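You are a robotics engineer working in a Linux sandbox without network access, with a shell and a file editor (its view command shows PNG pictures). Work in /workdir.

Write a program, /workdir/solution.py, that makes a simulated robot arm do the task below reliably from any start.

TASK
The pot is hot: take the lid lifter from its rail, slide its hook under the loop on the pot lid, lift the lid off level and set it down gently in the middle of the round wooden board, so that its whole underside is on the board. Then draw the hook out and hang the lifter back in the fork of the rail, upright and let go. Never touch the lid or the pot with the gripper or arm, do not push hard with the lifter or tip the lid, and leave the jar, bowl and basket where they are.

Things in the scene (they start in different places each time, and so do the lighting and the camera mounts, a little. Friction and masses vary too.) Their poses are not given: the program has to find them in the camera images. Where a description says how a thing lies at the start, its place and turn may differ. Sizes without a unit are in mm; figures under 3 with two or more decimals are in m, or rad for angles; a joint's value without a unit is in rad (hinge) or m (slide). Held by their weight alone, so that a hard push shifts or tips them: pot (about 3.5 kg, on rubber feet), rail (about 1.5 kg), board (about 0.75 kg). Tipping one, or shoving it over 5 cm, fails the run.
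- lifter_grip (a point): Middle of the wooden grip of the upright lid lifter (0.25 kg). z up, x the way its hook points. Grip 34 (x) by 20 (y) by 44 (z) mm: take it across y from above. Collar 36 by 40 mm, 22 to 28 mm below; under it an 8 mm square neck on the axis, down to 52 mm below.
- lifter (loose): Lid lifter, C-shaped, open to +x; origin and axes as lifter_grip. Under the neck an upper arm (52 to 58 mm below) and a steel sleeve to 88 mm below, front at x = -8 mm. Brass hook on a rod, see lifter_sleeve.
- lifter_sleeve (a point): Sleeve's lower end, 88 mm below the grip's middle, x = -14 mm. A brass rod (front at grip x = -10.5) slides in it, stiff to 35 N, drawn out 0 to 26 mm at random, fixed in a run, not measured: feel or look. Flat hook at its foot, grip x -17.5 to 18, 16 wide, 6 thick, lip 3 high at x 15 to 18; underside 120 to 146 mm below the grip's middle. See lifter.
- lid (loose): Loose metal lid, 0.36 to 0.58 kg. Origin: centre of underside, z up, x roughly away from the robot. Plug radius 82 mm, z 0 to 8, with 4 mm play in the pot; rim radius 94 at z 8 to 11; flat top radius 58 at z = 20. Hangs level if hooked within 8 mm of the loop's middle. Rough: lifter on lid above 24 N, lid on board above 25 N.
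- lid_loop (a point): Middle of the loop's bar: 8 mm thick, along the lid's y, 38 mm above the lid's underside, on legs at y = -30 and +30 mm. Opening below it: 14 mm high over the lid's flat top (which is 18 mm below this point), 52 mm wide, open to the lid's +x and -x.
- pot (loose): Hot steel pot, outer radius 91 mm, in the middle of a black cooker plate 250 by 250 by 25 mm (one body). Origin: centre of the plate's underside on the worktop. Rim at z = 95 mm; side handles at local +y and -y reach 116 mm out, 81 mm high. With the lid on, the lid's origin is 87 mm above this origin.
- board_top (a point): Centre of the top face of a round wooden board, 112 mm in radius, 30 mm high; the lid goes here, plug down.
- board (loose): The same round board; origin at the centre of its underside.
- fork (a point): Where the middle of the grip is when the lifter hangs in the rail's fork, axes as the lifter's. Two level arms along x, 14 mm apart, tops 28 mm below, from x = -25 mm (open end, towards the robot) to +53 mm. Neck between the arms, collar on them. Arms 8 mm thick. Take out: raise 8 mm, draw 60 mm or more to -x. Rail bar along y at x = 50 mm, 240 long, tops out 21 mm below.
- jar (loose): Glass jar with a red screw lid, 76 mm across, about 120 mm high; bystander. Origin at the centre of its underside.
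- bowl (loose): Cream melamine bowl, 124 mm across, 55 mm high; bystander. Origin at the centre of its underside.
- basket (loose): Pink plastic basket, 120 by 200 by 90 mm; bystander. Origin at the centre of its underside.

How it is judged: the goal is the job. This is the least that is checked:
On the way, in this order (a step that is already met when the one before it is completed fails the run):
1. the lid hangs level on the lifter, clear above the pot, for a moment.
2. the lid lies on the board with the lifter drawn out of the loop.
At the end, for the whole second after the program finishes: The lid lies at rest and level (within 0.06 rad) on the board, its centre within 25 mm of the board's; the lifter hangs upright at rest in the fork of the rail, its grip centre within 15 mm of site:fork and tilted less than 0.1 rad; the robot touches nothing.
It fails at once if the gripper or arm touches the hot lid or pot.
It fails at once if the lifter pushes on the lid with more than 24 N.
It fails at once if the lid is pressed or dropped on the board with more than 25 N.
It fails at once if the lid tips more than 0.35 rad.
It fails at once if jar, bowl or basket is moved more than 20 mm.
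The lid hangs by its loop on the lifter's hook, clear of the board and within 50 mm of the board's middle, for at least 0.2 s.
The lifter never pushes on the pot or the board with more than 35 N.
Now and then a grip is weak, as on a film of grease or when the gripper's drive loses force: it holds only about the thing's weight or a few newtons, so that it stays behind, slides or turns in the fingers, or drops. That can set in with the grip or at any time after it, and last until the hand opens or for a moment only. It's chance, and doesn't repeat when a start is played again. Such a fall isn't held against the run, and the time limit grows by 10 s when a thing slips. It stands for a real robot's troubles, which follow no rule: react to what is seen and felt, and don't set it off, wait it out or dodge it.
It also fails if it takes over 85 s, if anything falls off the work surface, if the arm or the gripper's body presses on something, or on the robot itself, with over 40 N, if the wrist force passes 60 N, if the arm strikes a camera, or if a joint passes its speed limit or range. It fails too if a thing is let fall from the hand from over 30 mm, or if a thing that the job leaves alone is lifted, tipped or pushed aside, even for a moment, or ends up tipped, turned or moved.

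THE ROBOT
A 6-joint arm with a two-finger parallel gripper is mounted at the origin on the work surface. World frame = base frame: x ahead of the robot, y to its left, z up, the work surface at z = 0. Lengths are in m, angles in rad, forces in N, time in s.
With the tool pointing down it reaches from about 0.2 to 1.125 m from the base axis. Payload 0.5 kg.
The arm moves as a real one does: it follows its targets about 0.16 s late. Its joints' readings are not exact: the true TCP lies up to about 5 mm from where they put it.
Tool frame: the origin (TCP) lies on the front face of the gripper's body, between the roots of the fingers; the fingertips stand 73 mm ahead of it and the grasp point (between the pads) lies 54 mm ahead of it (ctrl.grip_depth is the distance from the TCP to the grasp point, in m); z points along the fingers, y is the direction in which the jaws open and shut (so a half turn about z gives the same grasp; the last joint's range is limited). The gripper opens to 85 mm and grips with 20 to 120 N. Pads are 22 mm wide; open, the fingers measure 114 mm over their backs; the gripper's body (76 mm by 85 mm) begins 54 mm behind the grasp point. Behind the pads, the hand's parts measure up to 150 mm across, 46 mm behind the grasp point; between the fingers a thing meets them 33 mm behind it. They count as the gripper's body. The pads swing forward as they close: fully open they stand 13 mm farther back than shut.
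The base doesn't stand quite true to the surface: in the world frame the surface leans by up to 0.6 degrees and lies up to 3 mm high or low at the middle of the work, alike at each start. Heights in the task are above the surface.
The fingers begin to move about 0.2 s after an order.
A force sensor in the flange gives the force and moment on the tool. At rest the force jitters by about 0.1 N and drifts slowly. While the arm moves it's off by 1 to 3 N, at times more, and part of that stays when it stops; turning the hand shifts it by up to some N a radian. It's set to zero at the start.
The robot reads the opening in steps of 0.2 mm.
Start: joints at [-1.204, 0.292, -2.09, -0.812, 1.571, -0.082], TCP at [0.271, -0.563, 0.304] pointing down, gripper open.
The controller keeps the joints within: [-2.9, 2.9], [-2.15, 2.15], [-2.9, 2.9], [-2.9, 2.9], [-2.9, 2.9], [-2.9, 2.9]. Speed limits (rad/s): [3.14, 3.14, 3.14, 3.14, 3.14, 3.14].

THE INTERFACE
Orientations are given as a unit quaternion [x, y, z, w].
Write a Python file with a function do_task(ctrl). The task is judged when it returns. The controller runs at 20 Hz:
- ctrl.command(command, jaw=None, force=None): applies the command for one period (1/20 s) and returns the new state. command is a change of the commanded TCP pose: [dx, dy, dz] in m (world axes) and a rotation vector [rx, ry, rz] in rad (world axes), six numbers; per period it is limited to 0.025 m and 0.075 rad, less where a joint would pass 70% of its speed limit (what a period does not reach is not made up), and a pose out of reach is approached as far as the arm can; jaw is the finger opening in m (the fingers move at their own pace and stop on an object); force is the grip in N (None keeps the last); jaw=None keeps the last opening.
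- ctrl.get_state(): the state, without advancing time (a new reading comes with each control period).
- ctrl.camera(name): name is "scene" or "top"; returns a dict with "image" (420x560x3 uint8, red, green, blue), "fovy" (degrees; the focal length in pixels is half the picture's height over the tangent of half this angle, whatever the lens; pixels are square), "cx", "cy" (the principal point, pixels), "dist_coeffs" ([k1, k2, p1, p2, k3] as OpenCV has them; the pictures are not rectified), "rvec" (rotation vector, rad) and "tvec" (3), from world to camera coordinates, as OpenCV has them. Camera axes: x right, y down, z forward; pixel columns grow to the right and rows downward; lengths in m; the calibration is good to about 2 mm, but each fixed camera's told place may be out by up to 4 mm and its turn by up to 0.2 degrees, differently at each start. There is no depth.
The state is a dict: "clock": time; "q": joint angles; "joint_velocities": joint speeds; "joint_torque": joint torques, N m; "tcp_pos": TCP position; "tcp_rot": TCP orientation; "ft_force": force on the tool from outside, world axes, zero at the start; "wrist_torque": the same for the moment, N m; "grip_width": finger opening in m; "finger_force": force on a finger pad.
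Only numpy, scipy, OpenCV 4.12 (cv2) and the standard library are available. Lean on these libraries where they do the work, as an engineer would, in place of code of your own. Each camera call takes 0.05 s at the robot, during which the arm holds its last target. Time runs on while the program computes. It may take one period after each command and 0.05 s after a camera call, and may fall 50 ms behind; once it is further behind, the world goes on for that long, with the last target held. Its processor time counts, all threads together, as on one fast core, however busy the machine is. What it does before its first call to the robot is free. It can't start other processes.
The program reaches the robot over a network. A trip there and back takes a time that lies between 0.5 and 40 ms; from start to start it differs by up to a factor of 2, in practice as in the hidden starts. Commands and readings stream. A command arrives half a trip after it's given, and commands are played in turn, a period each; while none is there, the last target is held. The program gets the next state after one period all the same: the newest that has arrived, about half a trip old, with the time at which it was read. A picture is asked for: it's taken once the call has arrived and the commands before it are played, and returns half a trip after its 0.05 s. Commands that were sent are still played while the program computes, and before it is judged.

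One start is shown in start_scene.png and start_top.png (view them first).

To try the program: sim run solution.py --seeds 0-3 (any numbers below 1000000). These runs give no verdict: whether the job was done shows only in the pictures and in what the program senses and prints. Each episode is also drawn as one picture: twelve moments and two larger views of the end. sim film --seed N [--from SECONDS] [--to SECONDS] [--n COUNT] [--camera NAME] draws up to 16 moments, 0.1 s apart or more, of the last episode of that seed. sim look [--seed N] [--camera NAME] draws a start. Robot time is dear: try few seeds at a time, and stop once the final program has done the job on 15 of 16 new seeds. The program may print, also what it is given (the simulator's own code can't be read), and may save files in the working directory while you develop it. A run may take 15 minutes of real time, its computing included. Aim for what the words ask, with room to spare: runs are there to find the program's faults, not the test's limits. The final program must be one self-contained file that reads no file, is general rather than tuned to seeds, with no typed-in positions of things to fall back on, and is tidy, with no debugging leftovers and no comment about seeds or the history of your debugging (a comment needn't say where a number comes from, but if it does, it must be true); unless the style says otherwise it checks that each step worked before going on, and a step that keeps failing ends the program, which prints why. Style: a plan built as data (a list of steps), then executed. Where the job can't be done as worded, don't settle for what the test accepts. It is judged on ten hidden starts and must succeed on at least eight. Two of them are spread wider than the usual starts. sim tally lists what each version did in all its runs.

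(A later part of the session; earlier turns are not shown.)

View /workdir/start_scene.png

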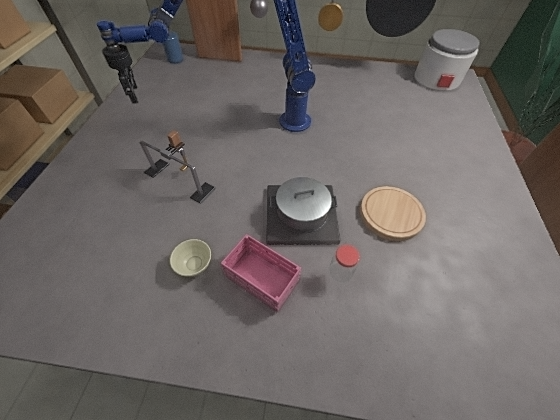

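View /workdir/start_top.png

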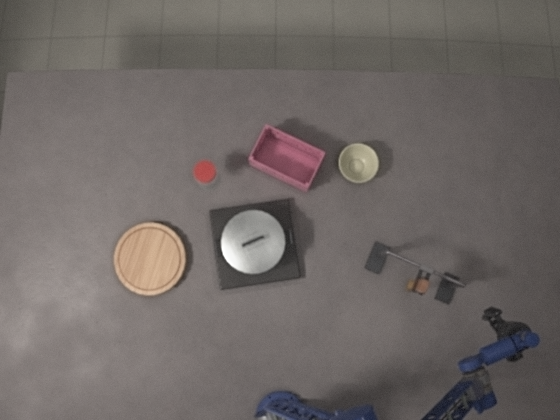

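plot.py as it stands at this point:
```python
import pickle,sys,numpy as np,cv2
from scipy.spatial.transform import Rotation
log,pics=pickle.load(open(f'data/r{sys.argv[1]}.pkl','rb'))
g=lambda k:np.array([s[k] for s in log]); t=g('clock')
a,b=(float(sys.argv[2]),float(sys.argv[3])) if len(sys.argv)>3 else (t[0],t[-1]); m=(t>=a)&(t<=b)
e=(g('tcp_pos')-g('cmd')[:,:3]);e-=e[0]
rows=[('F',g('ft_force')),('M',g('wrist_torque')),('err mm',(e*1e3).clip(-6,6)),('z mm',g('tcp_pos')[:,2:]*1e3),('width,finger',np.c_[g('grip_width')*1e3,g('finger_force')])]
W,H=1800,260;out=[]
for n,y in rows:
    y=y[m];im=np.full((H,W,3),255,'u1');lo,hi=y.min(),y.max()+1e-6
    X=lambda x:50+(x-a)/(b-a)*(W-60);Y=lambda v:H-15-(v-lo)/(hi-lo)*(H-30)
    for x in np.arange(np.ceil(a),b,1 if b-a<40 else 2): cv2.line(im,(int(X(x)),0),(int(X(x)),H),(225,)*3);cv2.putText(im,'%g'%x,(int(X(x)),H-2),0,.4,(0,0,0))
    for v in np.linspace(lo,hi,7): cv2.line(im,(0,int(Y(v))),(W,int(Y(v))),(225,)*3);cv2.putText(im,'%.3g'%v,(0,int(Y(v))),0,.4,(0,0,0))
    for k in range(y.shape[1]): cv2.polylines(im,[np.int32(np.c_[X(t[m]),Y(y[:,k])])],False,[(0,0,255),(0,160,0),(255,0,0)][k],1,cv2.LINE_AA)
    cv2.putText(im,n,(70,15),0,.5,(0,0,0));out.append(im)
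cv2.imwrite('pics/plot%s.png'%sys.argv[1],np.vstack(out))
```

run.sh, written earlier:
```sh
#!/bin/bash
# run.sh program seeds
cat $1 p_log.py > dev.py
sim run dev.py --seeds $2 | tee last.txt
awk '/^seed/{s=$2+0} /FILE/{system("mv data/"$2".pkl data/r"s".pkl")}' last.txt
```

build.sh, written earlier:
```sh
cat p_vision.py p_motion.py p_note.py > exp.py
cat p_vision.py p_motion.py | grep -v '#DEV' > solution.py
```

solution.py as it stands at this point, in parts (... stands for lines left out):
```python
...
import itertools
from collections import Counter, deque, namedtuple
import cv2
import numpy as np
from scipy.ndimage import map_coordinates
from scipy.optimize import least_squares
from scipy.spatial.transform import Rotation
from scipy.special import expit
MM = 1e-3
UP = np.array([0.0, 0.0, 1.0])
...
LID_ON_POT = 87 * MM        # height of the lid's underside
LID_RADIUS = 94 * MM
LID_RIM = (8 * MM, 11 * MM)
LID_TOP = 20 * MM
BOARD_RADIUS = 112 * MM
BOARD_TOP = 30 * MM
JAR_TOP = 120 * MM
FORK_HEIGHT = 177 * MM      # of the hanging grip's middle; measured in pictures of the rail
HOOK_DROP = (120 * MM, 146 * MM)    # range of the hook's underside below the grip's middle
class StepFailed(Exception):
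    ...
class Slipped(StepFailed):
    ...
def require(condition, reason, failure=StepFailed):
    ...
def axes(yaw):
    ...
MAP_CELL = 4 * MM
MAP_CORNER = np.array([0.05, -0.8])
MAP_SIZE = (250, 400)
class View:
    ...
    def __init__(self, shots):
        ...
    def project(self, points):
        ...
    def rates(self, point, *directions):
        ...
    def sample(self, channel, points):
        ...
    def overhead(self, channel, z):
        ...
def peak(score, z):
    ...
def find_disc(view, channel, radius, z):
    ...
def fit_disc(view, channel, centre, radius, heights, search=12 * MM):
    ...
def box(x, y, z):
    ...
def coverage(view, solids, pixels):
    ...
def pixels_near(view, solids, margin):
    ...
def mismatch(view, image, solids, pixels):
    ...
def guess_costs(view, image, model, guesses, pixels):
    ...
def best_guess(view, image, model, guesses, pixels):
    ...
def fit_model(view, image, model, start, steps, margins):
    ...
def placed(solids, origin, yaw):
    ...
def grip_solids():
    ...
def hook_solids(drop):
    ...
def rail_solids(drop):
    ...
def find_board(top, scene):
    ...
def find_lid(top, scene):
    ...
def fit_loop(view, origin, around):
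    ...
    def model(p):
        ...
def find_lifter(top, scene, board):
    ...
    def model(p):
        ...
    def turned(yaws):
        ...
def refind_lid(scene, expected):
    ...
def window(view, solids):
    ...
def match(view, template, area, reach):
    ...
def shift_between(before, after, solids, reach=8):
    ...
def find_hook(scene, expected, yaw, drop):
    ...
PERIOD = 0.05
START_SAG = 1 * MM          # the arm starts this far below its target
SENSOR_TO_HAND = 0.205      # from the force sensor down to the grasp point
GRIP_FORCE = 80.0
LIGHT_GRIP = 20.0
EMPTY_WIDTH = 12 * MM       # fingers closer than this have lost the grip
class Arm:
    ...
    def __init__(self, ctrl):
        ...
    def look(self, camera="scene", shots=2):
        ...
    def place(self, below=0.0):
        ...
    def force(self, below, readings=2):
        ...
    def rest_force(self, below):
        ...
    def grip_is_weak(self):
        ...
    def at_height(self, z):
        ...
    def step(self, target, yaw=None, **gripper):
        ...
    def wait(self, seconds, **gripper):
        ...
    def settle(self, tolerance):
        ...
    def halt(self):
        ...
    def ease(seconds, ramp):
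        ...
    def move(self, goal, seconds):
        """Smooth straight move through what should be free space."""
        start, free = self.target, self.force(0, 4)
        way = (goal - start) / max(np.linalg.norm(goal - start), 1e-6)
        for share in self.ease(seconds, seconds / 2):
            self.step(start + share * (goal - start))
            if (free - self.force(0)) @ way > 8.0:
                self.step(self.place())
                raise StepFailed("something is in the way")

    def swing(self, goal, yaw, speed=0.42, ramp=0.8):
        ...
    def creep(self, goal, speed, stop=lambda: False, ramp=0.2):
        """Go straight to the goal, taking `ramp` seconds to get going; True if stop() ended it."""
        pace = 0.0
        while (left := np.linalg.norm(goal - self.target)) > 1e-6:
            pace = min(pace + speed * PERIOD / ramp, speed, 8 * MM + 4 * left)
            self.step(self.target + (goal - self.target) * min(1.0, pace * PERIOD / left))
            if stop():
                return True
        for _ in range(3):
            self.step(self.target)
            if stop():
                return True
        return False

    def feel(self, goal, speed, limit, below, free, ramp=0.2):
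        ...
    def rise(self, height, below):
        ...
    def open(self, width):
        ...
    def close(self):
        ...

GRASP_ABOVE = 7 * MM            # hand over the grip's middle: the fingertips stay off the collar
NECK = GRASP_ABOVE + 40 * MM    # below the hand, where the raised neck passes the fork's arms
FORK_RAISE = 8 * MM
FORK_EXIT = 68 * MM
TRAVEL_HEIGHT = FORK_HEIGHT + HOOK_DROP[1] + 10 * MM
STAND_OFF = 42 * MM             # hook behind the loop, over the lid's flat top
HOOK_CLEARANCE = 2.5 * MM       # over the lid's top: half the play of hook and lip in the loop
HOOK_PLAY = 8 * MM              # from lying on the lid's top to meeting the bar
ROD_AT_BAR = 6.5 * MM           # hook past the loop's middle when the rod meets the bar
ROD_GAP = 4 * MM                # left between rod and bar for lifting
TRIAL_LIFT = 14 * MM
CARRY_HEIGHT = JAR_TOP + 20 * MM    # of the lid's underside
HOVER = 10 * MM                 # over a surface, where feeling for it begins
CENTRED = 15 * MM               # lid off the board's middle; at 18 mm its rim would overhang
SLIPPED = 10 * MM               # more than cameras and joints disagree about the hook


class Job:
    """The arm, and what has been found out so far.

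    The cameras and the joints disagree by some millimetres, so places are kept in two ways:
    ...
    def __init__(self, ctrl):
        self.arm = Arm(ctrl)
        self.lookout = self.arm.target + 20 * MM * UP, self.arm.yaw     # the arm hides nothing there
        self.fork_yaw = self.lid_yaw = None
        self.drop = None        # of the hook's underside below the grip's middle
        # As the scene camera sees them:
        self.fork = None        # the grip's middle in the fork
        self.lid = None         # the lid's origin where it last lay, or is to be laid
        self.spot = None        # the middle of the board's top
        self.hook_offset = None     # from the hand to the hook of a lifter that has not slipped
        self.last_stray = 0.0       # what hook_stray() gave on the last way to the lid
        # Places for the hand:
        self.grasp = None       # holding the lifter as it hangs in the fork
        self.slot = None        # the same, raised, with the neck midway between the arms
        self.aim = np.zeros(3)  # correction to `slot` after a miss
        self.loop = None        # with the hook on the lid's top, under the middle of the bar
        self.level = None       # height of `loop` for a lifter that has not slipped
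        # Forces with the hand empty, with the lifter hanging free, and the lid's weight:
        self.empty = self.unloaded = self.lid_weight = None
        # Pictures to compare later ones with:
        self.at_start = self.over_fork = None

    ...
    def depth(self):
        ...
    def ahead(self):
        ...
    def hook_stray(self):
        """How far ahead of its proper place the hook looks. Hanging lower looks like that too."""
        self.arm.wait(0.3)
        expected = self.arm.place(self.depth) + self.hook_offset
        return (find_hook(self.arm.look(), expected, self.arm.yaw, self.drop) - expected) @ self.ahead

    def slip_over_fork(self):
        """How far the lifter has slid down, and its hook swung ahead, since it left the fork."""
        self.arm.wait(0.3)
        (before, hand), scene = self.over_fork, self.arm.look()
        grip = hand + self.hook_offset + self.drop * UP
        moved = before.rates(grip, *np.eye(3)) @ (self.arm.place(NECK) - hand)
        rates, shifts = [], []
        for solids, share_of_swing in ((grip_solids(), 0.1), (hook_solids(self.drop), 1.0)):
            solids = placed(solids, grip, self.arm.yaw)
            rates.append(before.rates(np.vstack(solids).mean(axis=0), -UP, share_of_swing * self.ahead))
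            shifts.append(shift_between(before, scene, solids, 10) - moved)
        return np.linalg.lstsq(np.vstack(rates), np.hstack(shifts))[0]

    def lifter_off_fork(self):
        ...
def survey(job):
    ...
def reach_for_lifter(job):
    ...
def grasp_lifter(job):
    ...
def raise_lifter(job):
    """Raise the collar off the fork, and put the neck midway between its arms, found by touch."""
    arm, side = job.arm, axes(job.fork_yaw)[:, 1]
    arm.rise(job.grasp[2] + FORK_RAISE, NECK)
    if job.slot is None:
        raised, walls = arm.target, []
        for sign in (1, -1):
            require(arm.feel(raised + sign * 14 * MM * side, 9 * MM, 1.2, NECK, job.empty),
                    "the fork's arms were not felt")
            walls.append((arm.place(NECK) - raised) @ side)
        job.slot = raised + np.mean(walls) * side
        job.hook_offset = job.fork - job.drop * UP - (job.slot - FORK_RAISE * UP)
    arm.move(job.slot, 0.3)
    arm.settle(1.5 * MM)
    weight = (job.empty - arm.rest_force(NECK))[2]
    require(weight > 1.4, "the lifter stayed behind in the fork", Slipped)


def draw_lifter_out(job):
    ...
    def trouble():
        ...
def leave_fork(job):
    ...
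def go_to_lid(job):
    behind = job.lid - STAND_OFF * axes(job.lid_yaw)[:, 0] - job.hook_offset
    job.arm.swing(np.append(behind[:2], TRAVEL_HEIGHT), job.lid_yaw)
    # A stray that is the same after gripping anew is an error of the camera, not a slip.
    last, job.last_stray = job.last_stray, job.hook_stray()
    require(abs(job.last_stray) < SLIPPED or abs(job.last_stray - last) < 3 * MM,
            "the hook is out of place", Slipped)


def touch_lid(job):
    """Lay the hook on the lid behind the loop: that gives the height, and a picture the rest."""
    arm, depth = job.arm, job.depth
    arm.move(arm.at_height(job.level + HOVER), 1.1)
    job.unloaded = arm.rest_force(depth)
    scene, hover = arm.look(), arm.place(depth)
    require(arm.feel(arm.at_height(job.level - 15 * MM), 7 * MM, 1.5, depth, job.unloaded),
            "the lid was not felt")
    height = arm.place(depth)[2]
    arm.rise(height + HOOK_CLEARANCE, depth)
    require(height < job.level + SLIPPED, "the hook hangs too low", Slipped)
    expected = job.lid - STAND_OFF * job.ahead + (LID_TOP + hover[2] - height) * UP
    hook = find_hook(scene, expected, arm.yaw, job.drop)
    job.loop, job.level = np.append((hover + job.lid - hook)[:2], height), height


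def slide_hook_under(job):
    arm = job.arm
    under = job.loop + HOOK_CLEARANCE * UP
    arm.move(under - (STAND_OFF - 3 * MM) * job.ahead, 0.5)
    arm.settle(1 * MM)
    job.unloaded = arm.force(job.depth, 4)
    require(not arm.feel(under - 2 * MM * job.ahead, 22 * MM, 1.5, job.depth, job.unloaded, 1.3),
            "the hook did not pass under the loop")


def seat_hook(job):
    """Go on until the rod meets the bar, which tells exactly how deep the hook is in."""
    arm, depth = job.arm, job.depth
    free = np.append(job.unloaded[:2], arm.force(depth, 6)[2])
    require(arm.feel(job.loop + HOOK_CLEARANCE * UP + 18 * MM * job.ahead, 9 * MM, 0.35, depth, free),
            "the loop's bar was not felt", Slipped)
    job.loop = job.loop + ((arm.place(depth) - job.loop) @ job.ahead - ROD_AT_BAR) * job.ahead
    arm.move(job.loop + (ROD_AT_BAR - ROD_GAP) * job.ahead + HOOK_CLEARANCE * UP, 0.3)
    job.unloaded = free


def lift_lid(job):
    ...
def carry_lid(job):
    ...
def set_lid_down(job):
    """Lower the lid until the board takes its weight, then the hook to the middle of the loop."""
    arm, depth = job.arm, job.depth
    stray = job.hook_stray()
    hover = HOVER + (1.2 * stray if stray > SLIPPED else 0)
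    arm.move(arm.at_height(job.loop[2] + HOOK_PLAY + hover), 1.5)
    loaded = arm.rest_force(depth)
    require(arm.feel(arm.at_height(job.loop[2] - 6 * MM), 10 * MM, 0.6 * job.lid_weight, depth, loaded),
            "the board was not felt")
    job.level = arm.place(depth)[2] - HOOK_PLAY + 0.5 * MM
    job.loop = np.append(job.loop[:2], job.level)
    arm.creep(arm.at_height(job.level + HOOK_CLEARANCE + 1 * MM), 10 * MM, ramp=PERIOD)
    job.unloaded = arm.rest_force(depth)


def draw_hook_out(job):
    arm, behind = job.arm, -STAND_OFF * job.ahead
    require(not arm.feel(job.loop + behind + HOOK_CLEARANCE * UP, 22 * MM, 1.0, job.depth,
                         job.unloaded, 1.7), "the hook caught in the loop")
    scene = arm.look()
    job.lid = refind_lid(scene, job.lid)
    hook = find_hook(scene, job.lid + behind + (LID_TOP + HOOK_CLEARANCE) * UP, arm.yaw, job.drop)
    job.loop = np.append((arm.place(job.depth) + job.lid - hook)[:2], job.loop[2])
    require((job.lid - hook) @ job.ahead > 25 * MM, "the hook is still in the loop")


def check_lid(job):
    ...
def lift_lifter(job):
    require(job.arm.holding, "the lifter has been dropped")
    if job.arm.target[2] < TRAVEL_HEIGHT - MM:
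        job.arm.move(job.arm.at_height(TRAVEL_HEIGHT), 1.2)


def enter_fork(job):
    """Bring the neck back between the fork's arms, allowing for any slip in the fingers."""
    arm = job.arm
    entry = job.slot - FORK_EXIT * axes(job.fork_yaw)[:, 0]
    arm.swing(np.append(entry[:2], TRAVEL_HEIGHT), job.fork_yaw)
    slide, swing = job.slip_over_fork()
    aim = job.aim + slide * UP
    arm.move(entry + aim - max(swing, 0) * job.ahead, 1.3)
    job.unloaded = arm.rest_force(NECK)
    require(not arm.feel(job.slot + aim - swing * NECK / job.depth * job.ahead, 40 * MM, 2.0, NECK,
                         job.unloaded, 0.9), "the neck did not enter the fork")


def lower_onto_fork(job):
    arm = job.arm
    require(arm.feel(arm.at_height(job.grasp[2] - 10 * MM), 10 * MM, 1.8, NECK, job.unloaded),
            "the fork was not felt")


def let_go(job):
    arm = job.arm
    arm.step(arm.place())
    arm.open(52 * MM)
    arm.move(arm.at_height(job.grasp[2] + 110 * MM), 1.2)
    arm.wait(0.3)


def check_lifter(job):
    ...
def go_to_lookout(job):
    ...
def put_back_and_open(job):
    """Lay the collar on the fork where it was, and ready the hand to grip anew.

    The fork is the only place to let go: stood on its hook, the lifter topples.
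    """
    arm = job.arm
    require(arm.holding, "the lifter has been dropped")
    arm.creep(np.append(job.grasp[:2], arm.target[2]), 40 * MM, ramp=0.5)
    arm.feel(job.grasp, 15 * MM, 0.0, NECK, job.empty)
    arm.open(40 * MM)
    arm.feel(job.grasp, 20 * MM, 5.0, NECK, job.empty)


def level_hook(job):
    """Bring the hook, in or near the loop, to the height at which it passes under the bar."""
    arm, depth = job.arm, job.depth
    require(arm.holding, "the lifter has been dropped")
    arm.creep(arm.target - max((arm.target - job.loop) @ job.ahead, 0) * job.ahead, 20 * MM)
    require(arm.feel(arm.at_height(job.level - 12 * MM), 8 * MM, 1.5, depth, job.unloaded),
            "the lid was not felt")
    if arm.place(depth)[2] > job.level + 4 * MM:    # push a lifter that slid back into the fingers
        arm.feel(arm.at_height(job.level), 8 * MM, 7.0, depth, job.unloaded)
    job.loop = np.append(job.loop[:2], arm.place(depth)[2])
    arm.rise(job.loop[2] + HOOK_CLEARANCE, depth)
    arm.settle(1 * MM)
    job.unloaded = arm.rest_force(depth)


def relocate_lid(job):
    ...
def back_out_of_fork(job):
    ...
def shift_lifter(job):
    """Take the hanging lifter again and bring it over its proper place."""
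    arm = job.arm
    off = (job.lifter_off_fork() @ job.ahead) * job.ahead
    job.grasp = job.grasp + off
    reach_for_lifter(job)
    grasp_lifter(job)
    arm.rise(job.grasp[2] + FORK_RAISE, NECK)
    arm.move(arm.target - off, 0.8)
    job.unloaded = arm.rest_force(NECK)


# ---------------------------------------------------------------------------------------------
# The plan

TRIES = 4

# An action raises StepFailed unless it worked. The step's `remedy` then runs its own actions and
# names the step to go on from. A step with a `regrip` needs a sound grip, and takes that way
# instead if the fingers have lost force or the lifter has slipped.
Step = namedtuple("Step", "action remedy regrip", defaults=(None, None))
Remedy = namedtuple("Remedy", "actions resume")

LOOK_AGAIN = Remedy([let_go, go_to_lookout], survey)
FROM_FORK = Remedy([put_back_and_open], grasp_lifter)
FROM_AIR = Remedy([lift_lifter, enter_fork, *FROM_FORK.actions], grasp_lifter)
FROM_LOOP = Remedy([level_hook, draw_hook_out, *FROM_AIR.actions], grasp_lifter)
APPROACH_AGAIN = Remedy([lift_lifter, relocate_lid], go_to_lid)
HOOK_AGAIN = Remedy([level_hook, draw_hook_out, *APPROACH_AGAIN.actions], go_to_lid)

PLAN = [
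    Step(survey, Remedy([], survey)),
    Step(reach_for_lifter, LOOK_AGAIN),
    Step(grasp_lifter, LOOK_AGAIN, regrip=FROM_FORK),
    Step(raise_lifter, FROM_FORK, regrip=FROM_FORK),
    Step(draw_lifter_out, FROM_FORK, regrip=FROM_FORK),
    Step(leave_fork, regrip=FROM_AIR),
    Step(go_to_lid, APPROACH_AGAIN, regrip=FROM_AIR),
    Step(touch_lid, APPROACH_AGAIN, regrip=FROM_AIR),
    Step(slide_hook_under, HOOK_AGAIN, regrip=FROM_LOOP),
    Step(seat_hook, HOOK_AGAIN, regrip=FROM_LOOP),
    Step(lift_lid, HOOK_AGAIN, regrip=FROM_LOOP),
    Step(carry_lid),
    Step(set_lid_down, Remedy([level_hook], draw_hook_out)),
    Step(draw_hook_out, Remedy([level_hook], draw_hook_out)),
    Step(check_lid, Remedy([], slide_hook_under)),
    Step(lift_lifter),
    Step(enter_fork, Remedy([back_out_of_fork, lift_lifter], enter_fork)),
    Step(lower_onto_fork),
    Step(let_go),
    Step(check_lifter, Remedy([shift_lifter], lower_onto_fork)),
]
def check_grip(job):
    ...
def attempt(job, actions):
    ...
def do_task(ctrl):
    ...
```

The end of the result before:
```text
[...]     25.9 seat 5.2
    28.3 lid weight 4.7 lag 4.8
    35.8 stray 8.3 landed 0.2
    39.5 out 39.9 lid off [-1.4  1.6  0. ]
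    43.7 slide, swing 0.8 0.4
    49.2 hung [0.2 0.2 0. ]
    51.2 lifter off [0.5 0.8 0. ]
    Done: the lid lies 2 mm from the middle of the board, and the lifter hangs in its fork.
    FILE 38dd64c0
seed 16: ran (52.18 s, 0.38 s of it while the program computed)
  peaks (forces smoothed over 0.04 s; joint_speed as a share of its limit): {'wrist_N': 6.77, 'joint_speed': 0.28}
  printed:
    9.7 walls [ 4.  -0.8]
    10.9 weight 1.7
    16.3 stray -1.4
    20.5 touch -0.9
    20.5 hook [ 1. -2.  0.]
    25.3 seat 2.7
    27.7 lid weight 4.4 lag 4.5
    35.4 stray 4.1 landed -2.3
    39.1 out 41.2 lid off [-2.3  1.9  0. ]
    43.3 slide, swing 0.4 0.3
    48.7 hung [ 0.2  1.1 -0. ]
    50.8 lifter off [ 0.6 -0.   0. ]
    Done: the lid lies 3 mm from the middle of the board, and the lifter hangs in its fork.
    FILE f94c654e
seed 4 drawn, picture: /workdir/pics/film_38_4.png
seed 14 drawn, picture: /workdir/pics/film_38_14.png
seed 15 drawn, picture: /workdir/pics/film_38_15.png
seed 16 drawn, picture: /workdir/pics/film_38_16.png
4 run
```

```bash
cd /workdir; sed -i 's/require(weight > 1.4/require(weight > 1.2/' p_motion.py; sh build.sh; python3 plot.py 4 19 52
cat > p_fault.py <<'E'

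class Faulty:
    """Test only: from T0 on, squeeze with only N newtons until the hand is opened."""
    def __init__(s,c): s.c=c; s.grip_depth=c.grip_depth; s.mode=0; s.w=.0180; s.st=None; s.n=0
    def get_state(s): return s.c.get_state()
    def camera(s,n): return s.c.camera(n)
    def command(s,cmd,jaw=None,force=None):
        if s.mode==0 and s.st and s.st['clock']>T0: s.mode=1
        if s.mode==1 and jaw is not None and jaw>.03: s.mode=2
        if s.mode==1:
            s.n+=1
            if s.n>6: s.w+=np.clip((s.st['finger_force']-N)*6e-6,-2e-5,1.2e-4)
            jaw=s.w
            if s.n%20==0 and s.n<130: print('   fault',round(s.st['clock'],1),round(s.w*1e3,2),round(s.st['finger_force'],1))
        s.st=s.c.command(cmd,jaw=jaw,force=force)
        return dict(s.st,finger_force=79.) if s.mode==1 and HIDE else s.st
_plain=do_task
def do_task(ctrl): _plain(Faulty(ctrl))
E
cat > fault.sh <<'E'
(cat exp.py; echo "$2"; cat p_fault.py) > expf.py; ./run.sh expf.py $1
E
sh fault.sh 12 "T0,N,HIDE=14,2.5,True"
```

View /workdir/pics/plot4.png

```text
seed 12: ran (18.27 s, 0.42 s of it while the program computed)
  peaks (forces smoothed over 0.04 s; joint_speed as a share of its limit): {'wrist_N': 26.26, 'joint_speed': 0.27}
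  printed:
    8.1 walls [ 1.8 -4.4]
    9.3 weight 2.4
       fault 15.0 19.68 61.7
    15.0 stray 4.0
    16.0 s: touch_lid failed: something is in the way.
       fault 16.1 20.45 11.5
    16.7 s: lift_lifter failed: something is in the way.
    Giving up at touch_lid, for the reason above.
    FILE a28228dc
seed 12 drawn, picture: /workdir/pics/film_39_12.png
1 run
```

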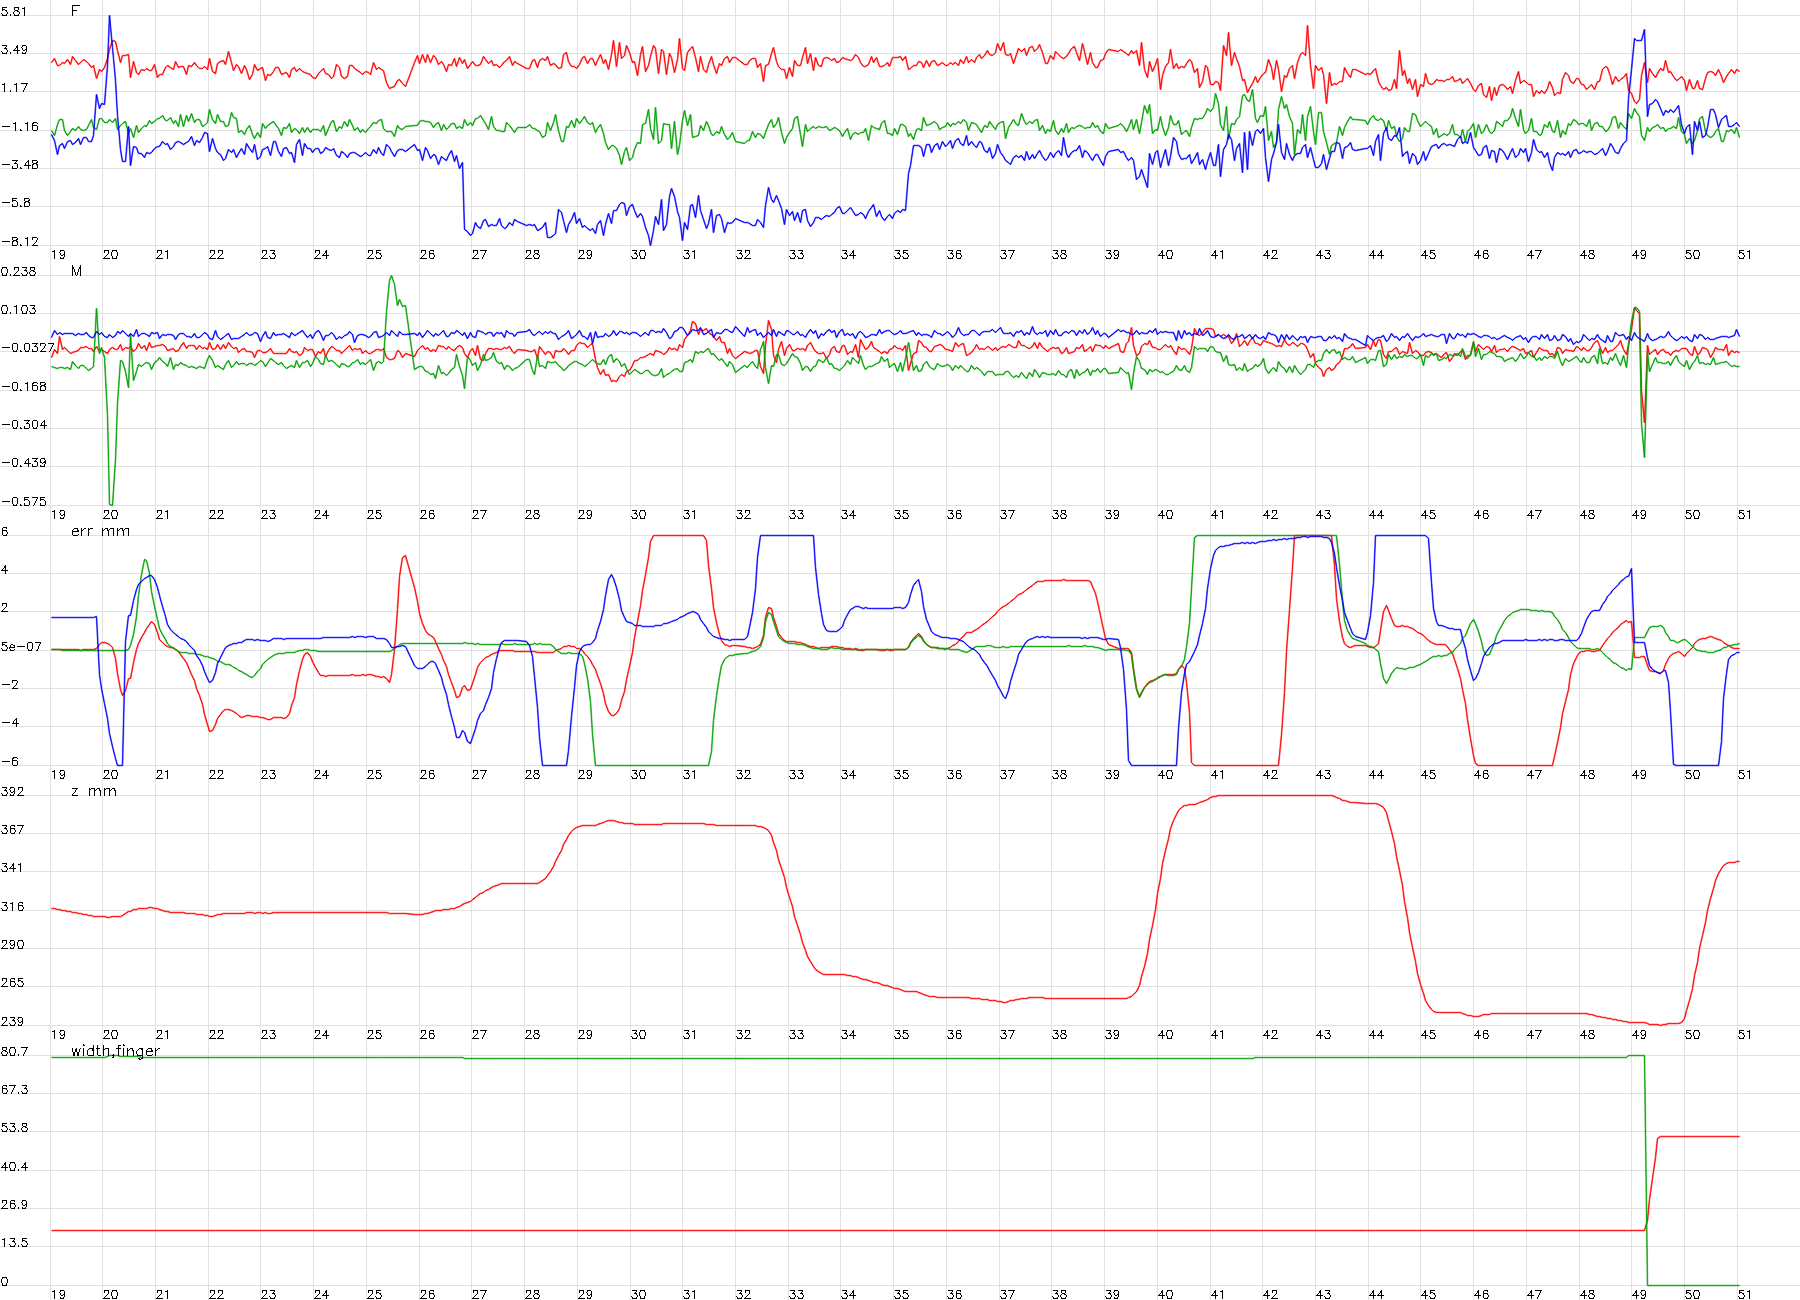

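```bash
cd /workdir; python3 - <<'E'
import pickle,numpy as np
log,_=pickle.load(open('data/r12.pkl','rb'))
for s in log:
    if s['clock']>14.6: print('%.2f w %.1f ff %.1f z %.1f Fz %.1f'%(s['clock'],s['grip_width']*1e3,s['finger_force'],s['tcp_pos'][2]*1e3,s['ft_force'][2]))
E
```

```text
14.61 w 19.2 ff 78.4 z 390.8 Fz -1.1
14.66 w 19.2 ff 78.4 z 390.5 Fz -2.3
14.71 w 19.2 ff 78.4 z 389.8 Fz -2.5
14.76 w 19.2 ff 78.4 z 389.1 Fz -2.5
14.81 w 19.2 ff 78.4 z 388.6 Fz -2.2
14.86 w 19.2 ff 77.2 z 388.2 Fz -1.9
14.91 w 19.2 ff 69.6 z 387.9 Fz -2.1
14.96 w 19.4 ff 61.7 z 387.6 Fz -2.3
15.01 w 19.4 ff 53.7 z 387.5 Fz -2.2
15.20 w 19.8 ff 22.3 z 387.2 Fz -1.9
15.25 w 19.8 ff 21.2 z 387.2 Fz -2.5
15.30 w 19.8 ff 21.1 z 387.1 Fz -2.4
15.35 w 19.8 ff 21.1 z 387.0 Fz -1.9
15.40 w 19.8 ff 13.7 z 386.7 Fz -2.6
15.45 w 19.8 ff 5.8 z 386.1 Fz -2.1
15.50 w 20.1 ff 0.7 z 385.7 Fz -1.0
15.55 w 20.1 ff 0.0 z 385.6 Fz 1.6
15.60 w 20.3 ff 0.0 z 384.2 Fz 1.1
15.65 w 20.3 ff 0.0 z 380.9 Fz 2.1
15.70 w 20.3 ff 0.0 z 376.1 Fz 0.7
15.75 w 20.3 ff 0.0 z 370.5 Fz 0.1
15.80 w 20.3 ff 0.0 z 364.4 Fz -0.0
15.85 w 20.3 ff 0.0 z 358.5 Fz 0.1
15.90 w 20.3 ff 0.0 z 352.6 Fz 0.6
15.95 w 20.3 ff 11.4 z 347.1 Fz 16.3
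16.00 w 20.3 ff 12.6 z 347.2 Fz 26.2
16.05 w 20.3 ff 14.2 z 347.3 Fz 28.5
16.10 w 20.3 ff 11.5 z 347.4 Fz 23.4
16.15 w 20.3 ff 9.3 z 347.4 Fz 19.2
16.20 w 20.3 ff 8.3 z 347.5 Fz 17.0
16.25 w 20.3 ff 8.0 z 347.4 Fz 16.6
16.30 w 20.3 ff 7.9 z 347.4 Fz 16.4
16.35 w 20.5 ff 7.8 z 347.3 Fz 16.2
16.40 w 20.5 ff 7.8 z 347.3 Fz 16.0
16.45 w 20.5 ff 7.7 z 347.3 Fz 15.7
16.50 w 20.5 ff 7.3 z 347.3 Fz 15.1
16.55 w 20.5 ff 6.7 z 347.4 Fz 14.0
16.60 w 20.5 ff 5.8 z 347.4 Fz 11.5
16.65 w 20.7 ff 4.4 z 347.4 Fz 9.1
16.70 w 20.7 ff 2.6 z 347.4 Fz 5.6
16.75 w 20.7 ff 2.3 z 347.4 Fz 4.3
16.80 w 20.7 ff 2.3 z 347.4 Fz 4.8
16.85 w 20.7 ff 1.4 z 347.5 Fz 3.0
16.90 w 20.7 ff 0.3 z 347.7 Fz 1.1
16.95 w 20.7 ff 0.0 z 347.8 Fz 0.3
```

```bash
cd /workdir; python3 - <<'E'
s=open('p_motion.py').read()
a='''        start, free = self.target, self.force(0, 4)
        way = (goal - start) / max(np.linalg.norm(goal - start), 1e-6)
'''
assert a in s
s=s.replace(a,'''        start = self.target
        way = (goal - start) / max(np.linalg.norm(goal - start), 1e-6)
        free = min(self.force(0, 4) @ way, 0.0)     # leaving a contact is not meeting one
''').replace('if (free - self.force(0)) @ way > 8.0:','if free - self.force(0) @ way > 8.0:')
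open('p_motion.py','w').write(s)
s=open('p_fault.py').read()
s=s.replace('s.w=.0180','s.w=.0198').replace("s.n>6: s.w+=np.clip((s.st['finger_force']-N)*6e-6,-2e-5,1.2e-4)","s.n>8: s.w+=np.clip((s.st['finger_force']-N)*.7e-6,-2e-5,2e-5)")
open('p_fault.py','w').write(s)
E
sh build.sh; sh fault.sh 12 "T0,N,HIDE=12,2.5,True"
```

```text
seed 12: stopped at 85.00 s: out of time (85.0 s, 0.7 s of it while the program computed)
  peaks (forces smoothed over 0.04 s; joint_speed as a share of its limit): {'wrist_N': 8.62, 'joint_speed': 0.28}
  printed:
    8.5 walls [ 1.7 -4.4]
    9.7 weight 2.6
       fault 13.0 19.88 9.7
       fault 14.1 19.94 4.6
       fault 15.1 19.95 3.1
    15.3 stray 4.2
       fault 16.2 19.96 2.7
       fault 17.4 19.96 2.6
       fault 18.4 19.96 2.5
    19.6 touch -1.4
    19.6 hook [ 5.4 -2.5  0. ]
    25.4 s: seat_hook failed: the loop's bar was not felt.
    32.4 out 43.7 lid off [ -91.4 -280.    57. ]
    35.9 slide, swing 0.2 0.1
    45.1 weight 3.2
    50.8 stray 4.4
    54.9 touch 0.5
    54.9 hook [ 5.1 -2.8  0. ]
    59.7 seat 2.3
    62.1 lid weight 4.3 lag 3.6
    70.6 stray 12.4 landed 1.7
    74.2 out 41.9 lid off [-0.1  0.1  0. ]
    78.6 slide, swing 0.8 -0.3
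    84.0 hung [ 0.3 -1.2  0. ]
    FILE 7db0bbd6
seed 12 drawn, picture: /workdir/pics/film_40_12.png
1 run
```

```bash
cd /workdir; python3 - <<'E'
s=open('p_motion.py').read()
def rep(a,b):
    global s
    assert s.count(a)==1,(s.count(a),a); s=s.replace(a,b)
def between(a,b,new):
    global s
    i=s.index(a); j=s.index(b,i) if b else len(s); s=s[:i]+new+s[j:]
rep('''        self.lookout = self.arm.target + 20 * MM * UP, self.arm.yaw     # the arm hides nothing there
''','''        self.lookout = axes(-0.3) @ self.arm.target + 30 * MM * UP, self.arm.yaw - 0.3  # out of sight
''')
rep('''        self.hook_offset = None     # from the hand to the hook of a lifter that has not slipped
        self.last_stray = 0.0       # what hook_stray() gave on the last way to the lid
''','''        self.to_grip = None     # from the hand to the grip's middle, if it has not slipped
        self.stray = 0.0        # what hook_stray() gave on the way to the lid
''')
rep("self.arm.place(self.depth) + self.hook_offset","self.arm.place(self.depth) + self.to_grip - self.drop * UP")
rep("hand + self.hook_offset + self.drop * UP","hand + self.to_grip")
rep("job.hook_offset = job.fork - job.drop * UP - (job.slot","job.to_grip = job.fork - (job.slot")
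rep("- job.hook_offset","- job.to_grip")
s=s.replace('job.last_stray','job.stray')
rep("HOVER = 10 * MM                 #","HOVER = 8 * MM                  #")
rep("SLIPPED = 10 * MM ","SINK_PER_STRAY = 1.1            # the scene camera looks down at a little over 45 degrees\nSLIPPED = 10 * MM ")
rep("    # A stray that is the same after gripping anew is an error of the camera, not a slip.","    # A stray that is the same after gripping anew is an error of the survey, not a slip.")
between('    arm.move(arm.at_height(job.level + HOVER), 1.1)','    expected = job.lid - STAND','''    lowest, highest = sorted([job.level, job.level + SINK_PER_STRAY * job.stray])
    arm.move(arm.at_height(highest + HOVER), 1.0)
    job.unloaded = arm.rest_force(depth)
    scene, hover = arm.look(), arm.place(depth)
    require(arm.feel(arm.at_height(lowest - 15 * MM), 8 * MM, 1.5, depth, job.unloaded),
            "the lid was not felt")
    height = arm.place(depth)[2]
    arm.rise(height + HOOK_CLEARANCE, depth)
    note(job, "touch", (height - job.level) / MM)  #DEV
    job.drop = np.clip(job.drop + height - job.level, *HOOK_DROP)
''')
rep("22 * MM, 1.5, job.depth, job.unloaded, 1.3)","25 * MM, 1.5, job.depth, job.unloaded, 1.4)")
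rep('''    stray = job.hook_stray()
    hover = HOVER + (1.2 * stray if stray > SLIPPED else 0)
    arm.move(arm.at_height(job.loop[2] + HOOK_PLAY + hover), 1.5)''','''    stray = job.hook_stray()
    sink = max(SINK_PER_STRAY * (stray - SLIPPED / 2), 0)
    arm.move(arm.at_height(job.loop[2] + HOOK_PLAY + HOVER + sink), 1.4)''')
rep("arm.at_height(job.loop[2] - 6 * MM), 10 * MM","arm.at_height(job.loop[2] - 6 * MM), 12 * MM")
rep("- HOOK_PLAY + 0.5 * MM","- HOOK_PLAY + 0.7 * MM")
rep("HOOK_CLEARANCE + 1 * MM), 10 * MM, ramp","HOOK_CLEARANCE + 1 * MM), 12 * MM, ramp")
rep('''    arm, behind = job.arm, -STAND_OFF * job.ahead
    require(not arm.feel(job.loop + behind + HOOK_CLEARANCE * UP, 22 * MM, 1.0, job.depth,
                         job.unloaded, 1.7)''','''    arm, behind = job.arm, -HOOK_OUT * job.ahead
    require(not arm.feel(job.loop + behind + HOOK_CLEARANCE * UP, 30 * MM, 1.0, job.depth,
                         job.unloaded, 2.2)''')
rep("HOOK_CLEARANCE = ","HOOK_OUT = 39 * MM              # the same where its place is known exactly\nHOOK_CLEARANCE = ")
rep("under - (STAND_OFF - 3 * MM) * job.ahead","under - HOOK_OUT * job.ahead")
rep("job.grasp[2] - 10 * MM), 10 * MM","job.grasp[2] - 10 * MM), 13 * MM")
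rep("110 * MM), 1.2)","110 * MM), 1.0)")
rep("job.arm.at_height(TRAVEL_HEIGHT), 1.2)","job.arm.at_height(TRAVEL_HEIGHT), 1.1)")
rep("max(swing, 0) * job.ahead, 1.3)","max(swing, 0) * job.ahead, 1.2)")
rep("8 * MM + 4 * left","10 * MM + 5 * left")
rep("for _ in range(3):\n            self.step(self.target)\n            if stop","for _ in range(3):\n            self.step(self.target)\n            if stop")
rep("0.35, depth, free),","0.35, depth, free),")
rep("job.loop + HOOK_CLEARANCE * UP + 18 * MM * job.ahead, 9 * MM","job.loop + HOOK_CLEARANCE * UP + 18 * MM * job.ahead, 10 * MM")
rep("arm.open(40 * MM)","arm.open(36 * MM)")
rep("job.ahead, 20 * MM)\n    require(arm.feel(arm.at_height(job.level - 12","job.ahead, 30 * MM)\n    require(arm.feel(arm.at_height(job.level - 12")
rep("Step(survey, Remedy([], survey))","Step(survey, Remedy([go_to_lookout], survey))")
open('p_motion.py','w').write(s)
s=open('p_fault.py').read()
s=s.replace("        s.st=s.c.command","""        if SLIDE and s.st and SLIDE<s.st['clock']:
            s.k=getattr(s,'k',0)+1
            if s.k<=12: jaw=.0198
            if s.k==13: jaw=.0203
            if s.k==14: jaw=0.
        s.st=s.c.command""")
open('p_fault.py','w').write(s)
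E
sh build.sh; sh fault.sh 14 "T0,N,HIDE,SLIDE=23.5,2.0,True,0"; sh fault.sh 15 "T0,N,HIDE,SLIDE=11.3,2.5,False,0"; sh fault.sh 16 "T0,N,HIDE,SLIDE=999,2.5,False,38.5"
```

```text
seed 14: stopped at 85.00 s: out of time (85.0 s, 0.85 s of it while the program computed)
  peaks (forces smoothed over 0.04 s; joint_speed as a share of its limit): {'wrist_N': 8.75, 'joint_speed': 0.22}
  printed:
    11.2 walls [ 1.8 -3.4]
    12.4 weight 3.0
    17.8 stray 0.2
    21.1 touch 2.3
    21.1 hook [ 0.1 -0.4  0. ]
       fault 24.5 19.89 10.6
    25.3 seat 1.0
       fault 25.5 19.95 3.4
       fault 26.6 19.96 2.4
       fault 27.6 19.96 1.3
    27.7 lid weight 0.4 lag 13.5
    27.7 s: lift_lid failed: the lid did not come up.
       fault 28.8 19.95 1.2
       fault 29.8 19.95 3.1
    34.0 out 30.5 lid off [182.1 441.3  57. ]
    37.2 slide, swing 19.6 5.3
    47.3 weight 3.8
    52.7 stray 3.5
    56.7 touch 0.4
    56.7 hook [ 4.7 -0.4  0. ]
    61.1 seat 0.5
    63.5 lid weight 6.8 lag 4.4
    71.3 stray 9.7 landed -0.3
    74.5 out 42.2 lid off [3. 2. 0.]
    78.9 slide, swing 0.3 0.1
    83.9 hung [1.3 0.4 0. ]
    FILE d1e55efe
seed 14 drawn, picture: /workdir/pics/film_41_14.png
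1 run
seed 15: ran (57.28 s, 0.61 s of it while the program computed)
  peaks (forces smoothed over 0.04 s; joint_speed as a share of its limit): {'wrist_N': 7.72, 'joint_speed': 0.22}
  printed:
    9.7 walls [ 2.9 -1. ]
    10.9 weight 3.1
    11.6 s: draw_lifter_out failed: the lifter did not come out of the fork.
       fault 12.3 19.88 9.7
       fault 13.3 19.94 4.6
    17.3 weight 3.1
    22.7 stray 3.8
    26.9 touch -1.0
    26.9 hook [6.8 0.6 0. ]
    31.8 seat 4.9
    34.2 lid weight 5.4 lag 4.5
    41.5 stray 9.3 landed 0.3
    44.7 out 37.9 lid off [ 0.1 -0.   0. ]
    49.0 slide, swing 0.5 0.0
    54.0 hung [ 0.3  0.5 -0. ]
    55.8 lifter off [1.4 0.4 0. ]
    Done: the lid lies 0 mm from the middle of the board, and the lifter hangs in its fork.
    FILE 677e8291
seed 15 drawn, picture: /workdir/pics/film_42_15.png
1 run
seed 16: ran (49.44 s, 0.35 s of it while the program computed)
  peaks (forces smoothed over 0.04 s; joint_speed as a share of its limit): {'wrist_N': 7.92, 'joint_speed': 0.28}
  printed:
    9.5 walls [ 3.9 -1.4]
    10.7 weight 2.5
    16.0 stray -1.3
    19.8 touch -1.0
    19.8 hook [ 1.6 -2.6  0. ]
    24.3 seat 3.0
    26.7 lid weight 4.7 lag 4.6
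    33.8 stray 5.1 landed -2.0
    37.1 out 38.6 lid off [-2.2  1.4  0. ]
    41.2 slide, swing 12.2 -0.6
    46.2 hung [ 0.9  0.7 12.1]
    48.0 lifter off [ 1.4 -0.6  0. ]
    Done: the lid lies 3 mm from the middle of the board, and the lifter hangs in its fork.
    FILE 53e5bb5f
seed 16 drawn, picture: /workdir/pics/film_43_16.png
1 run
```

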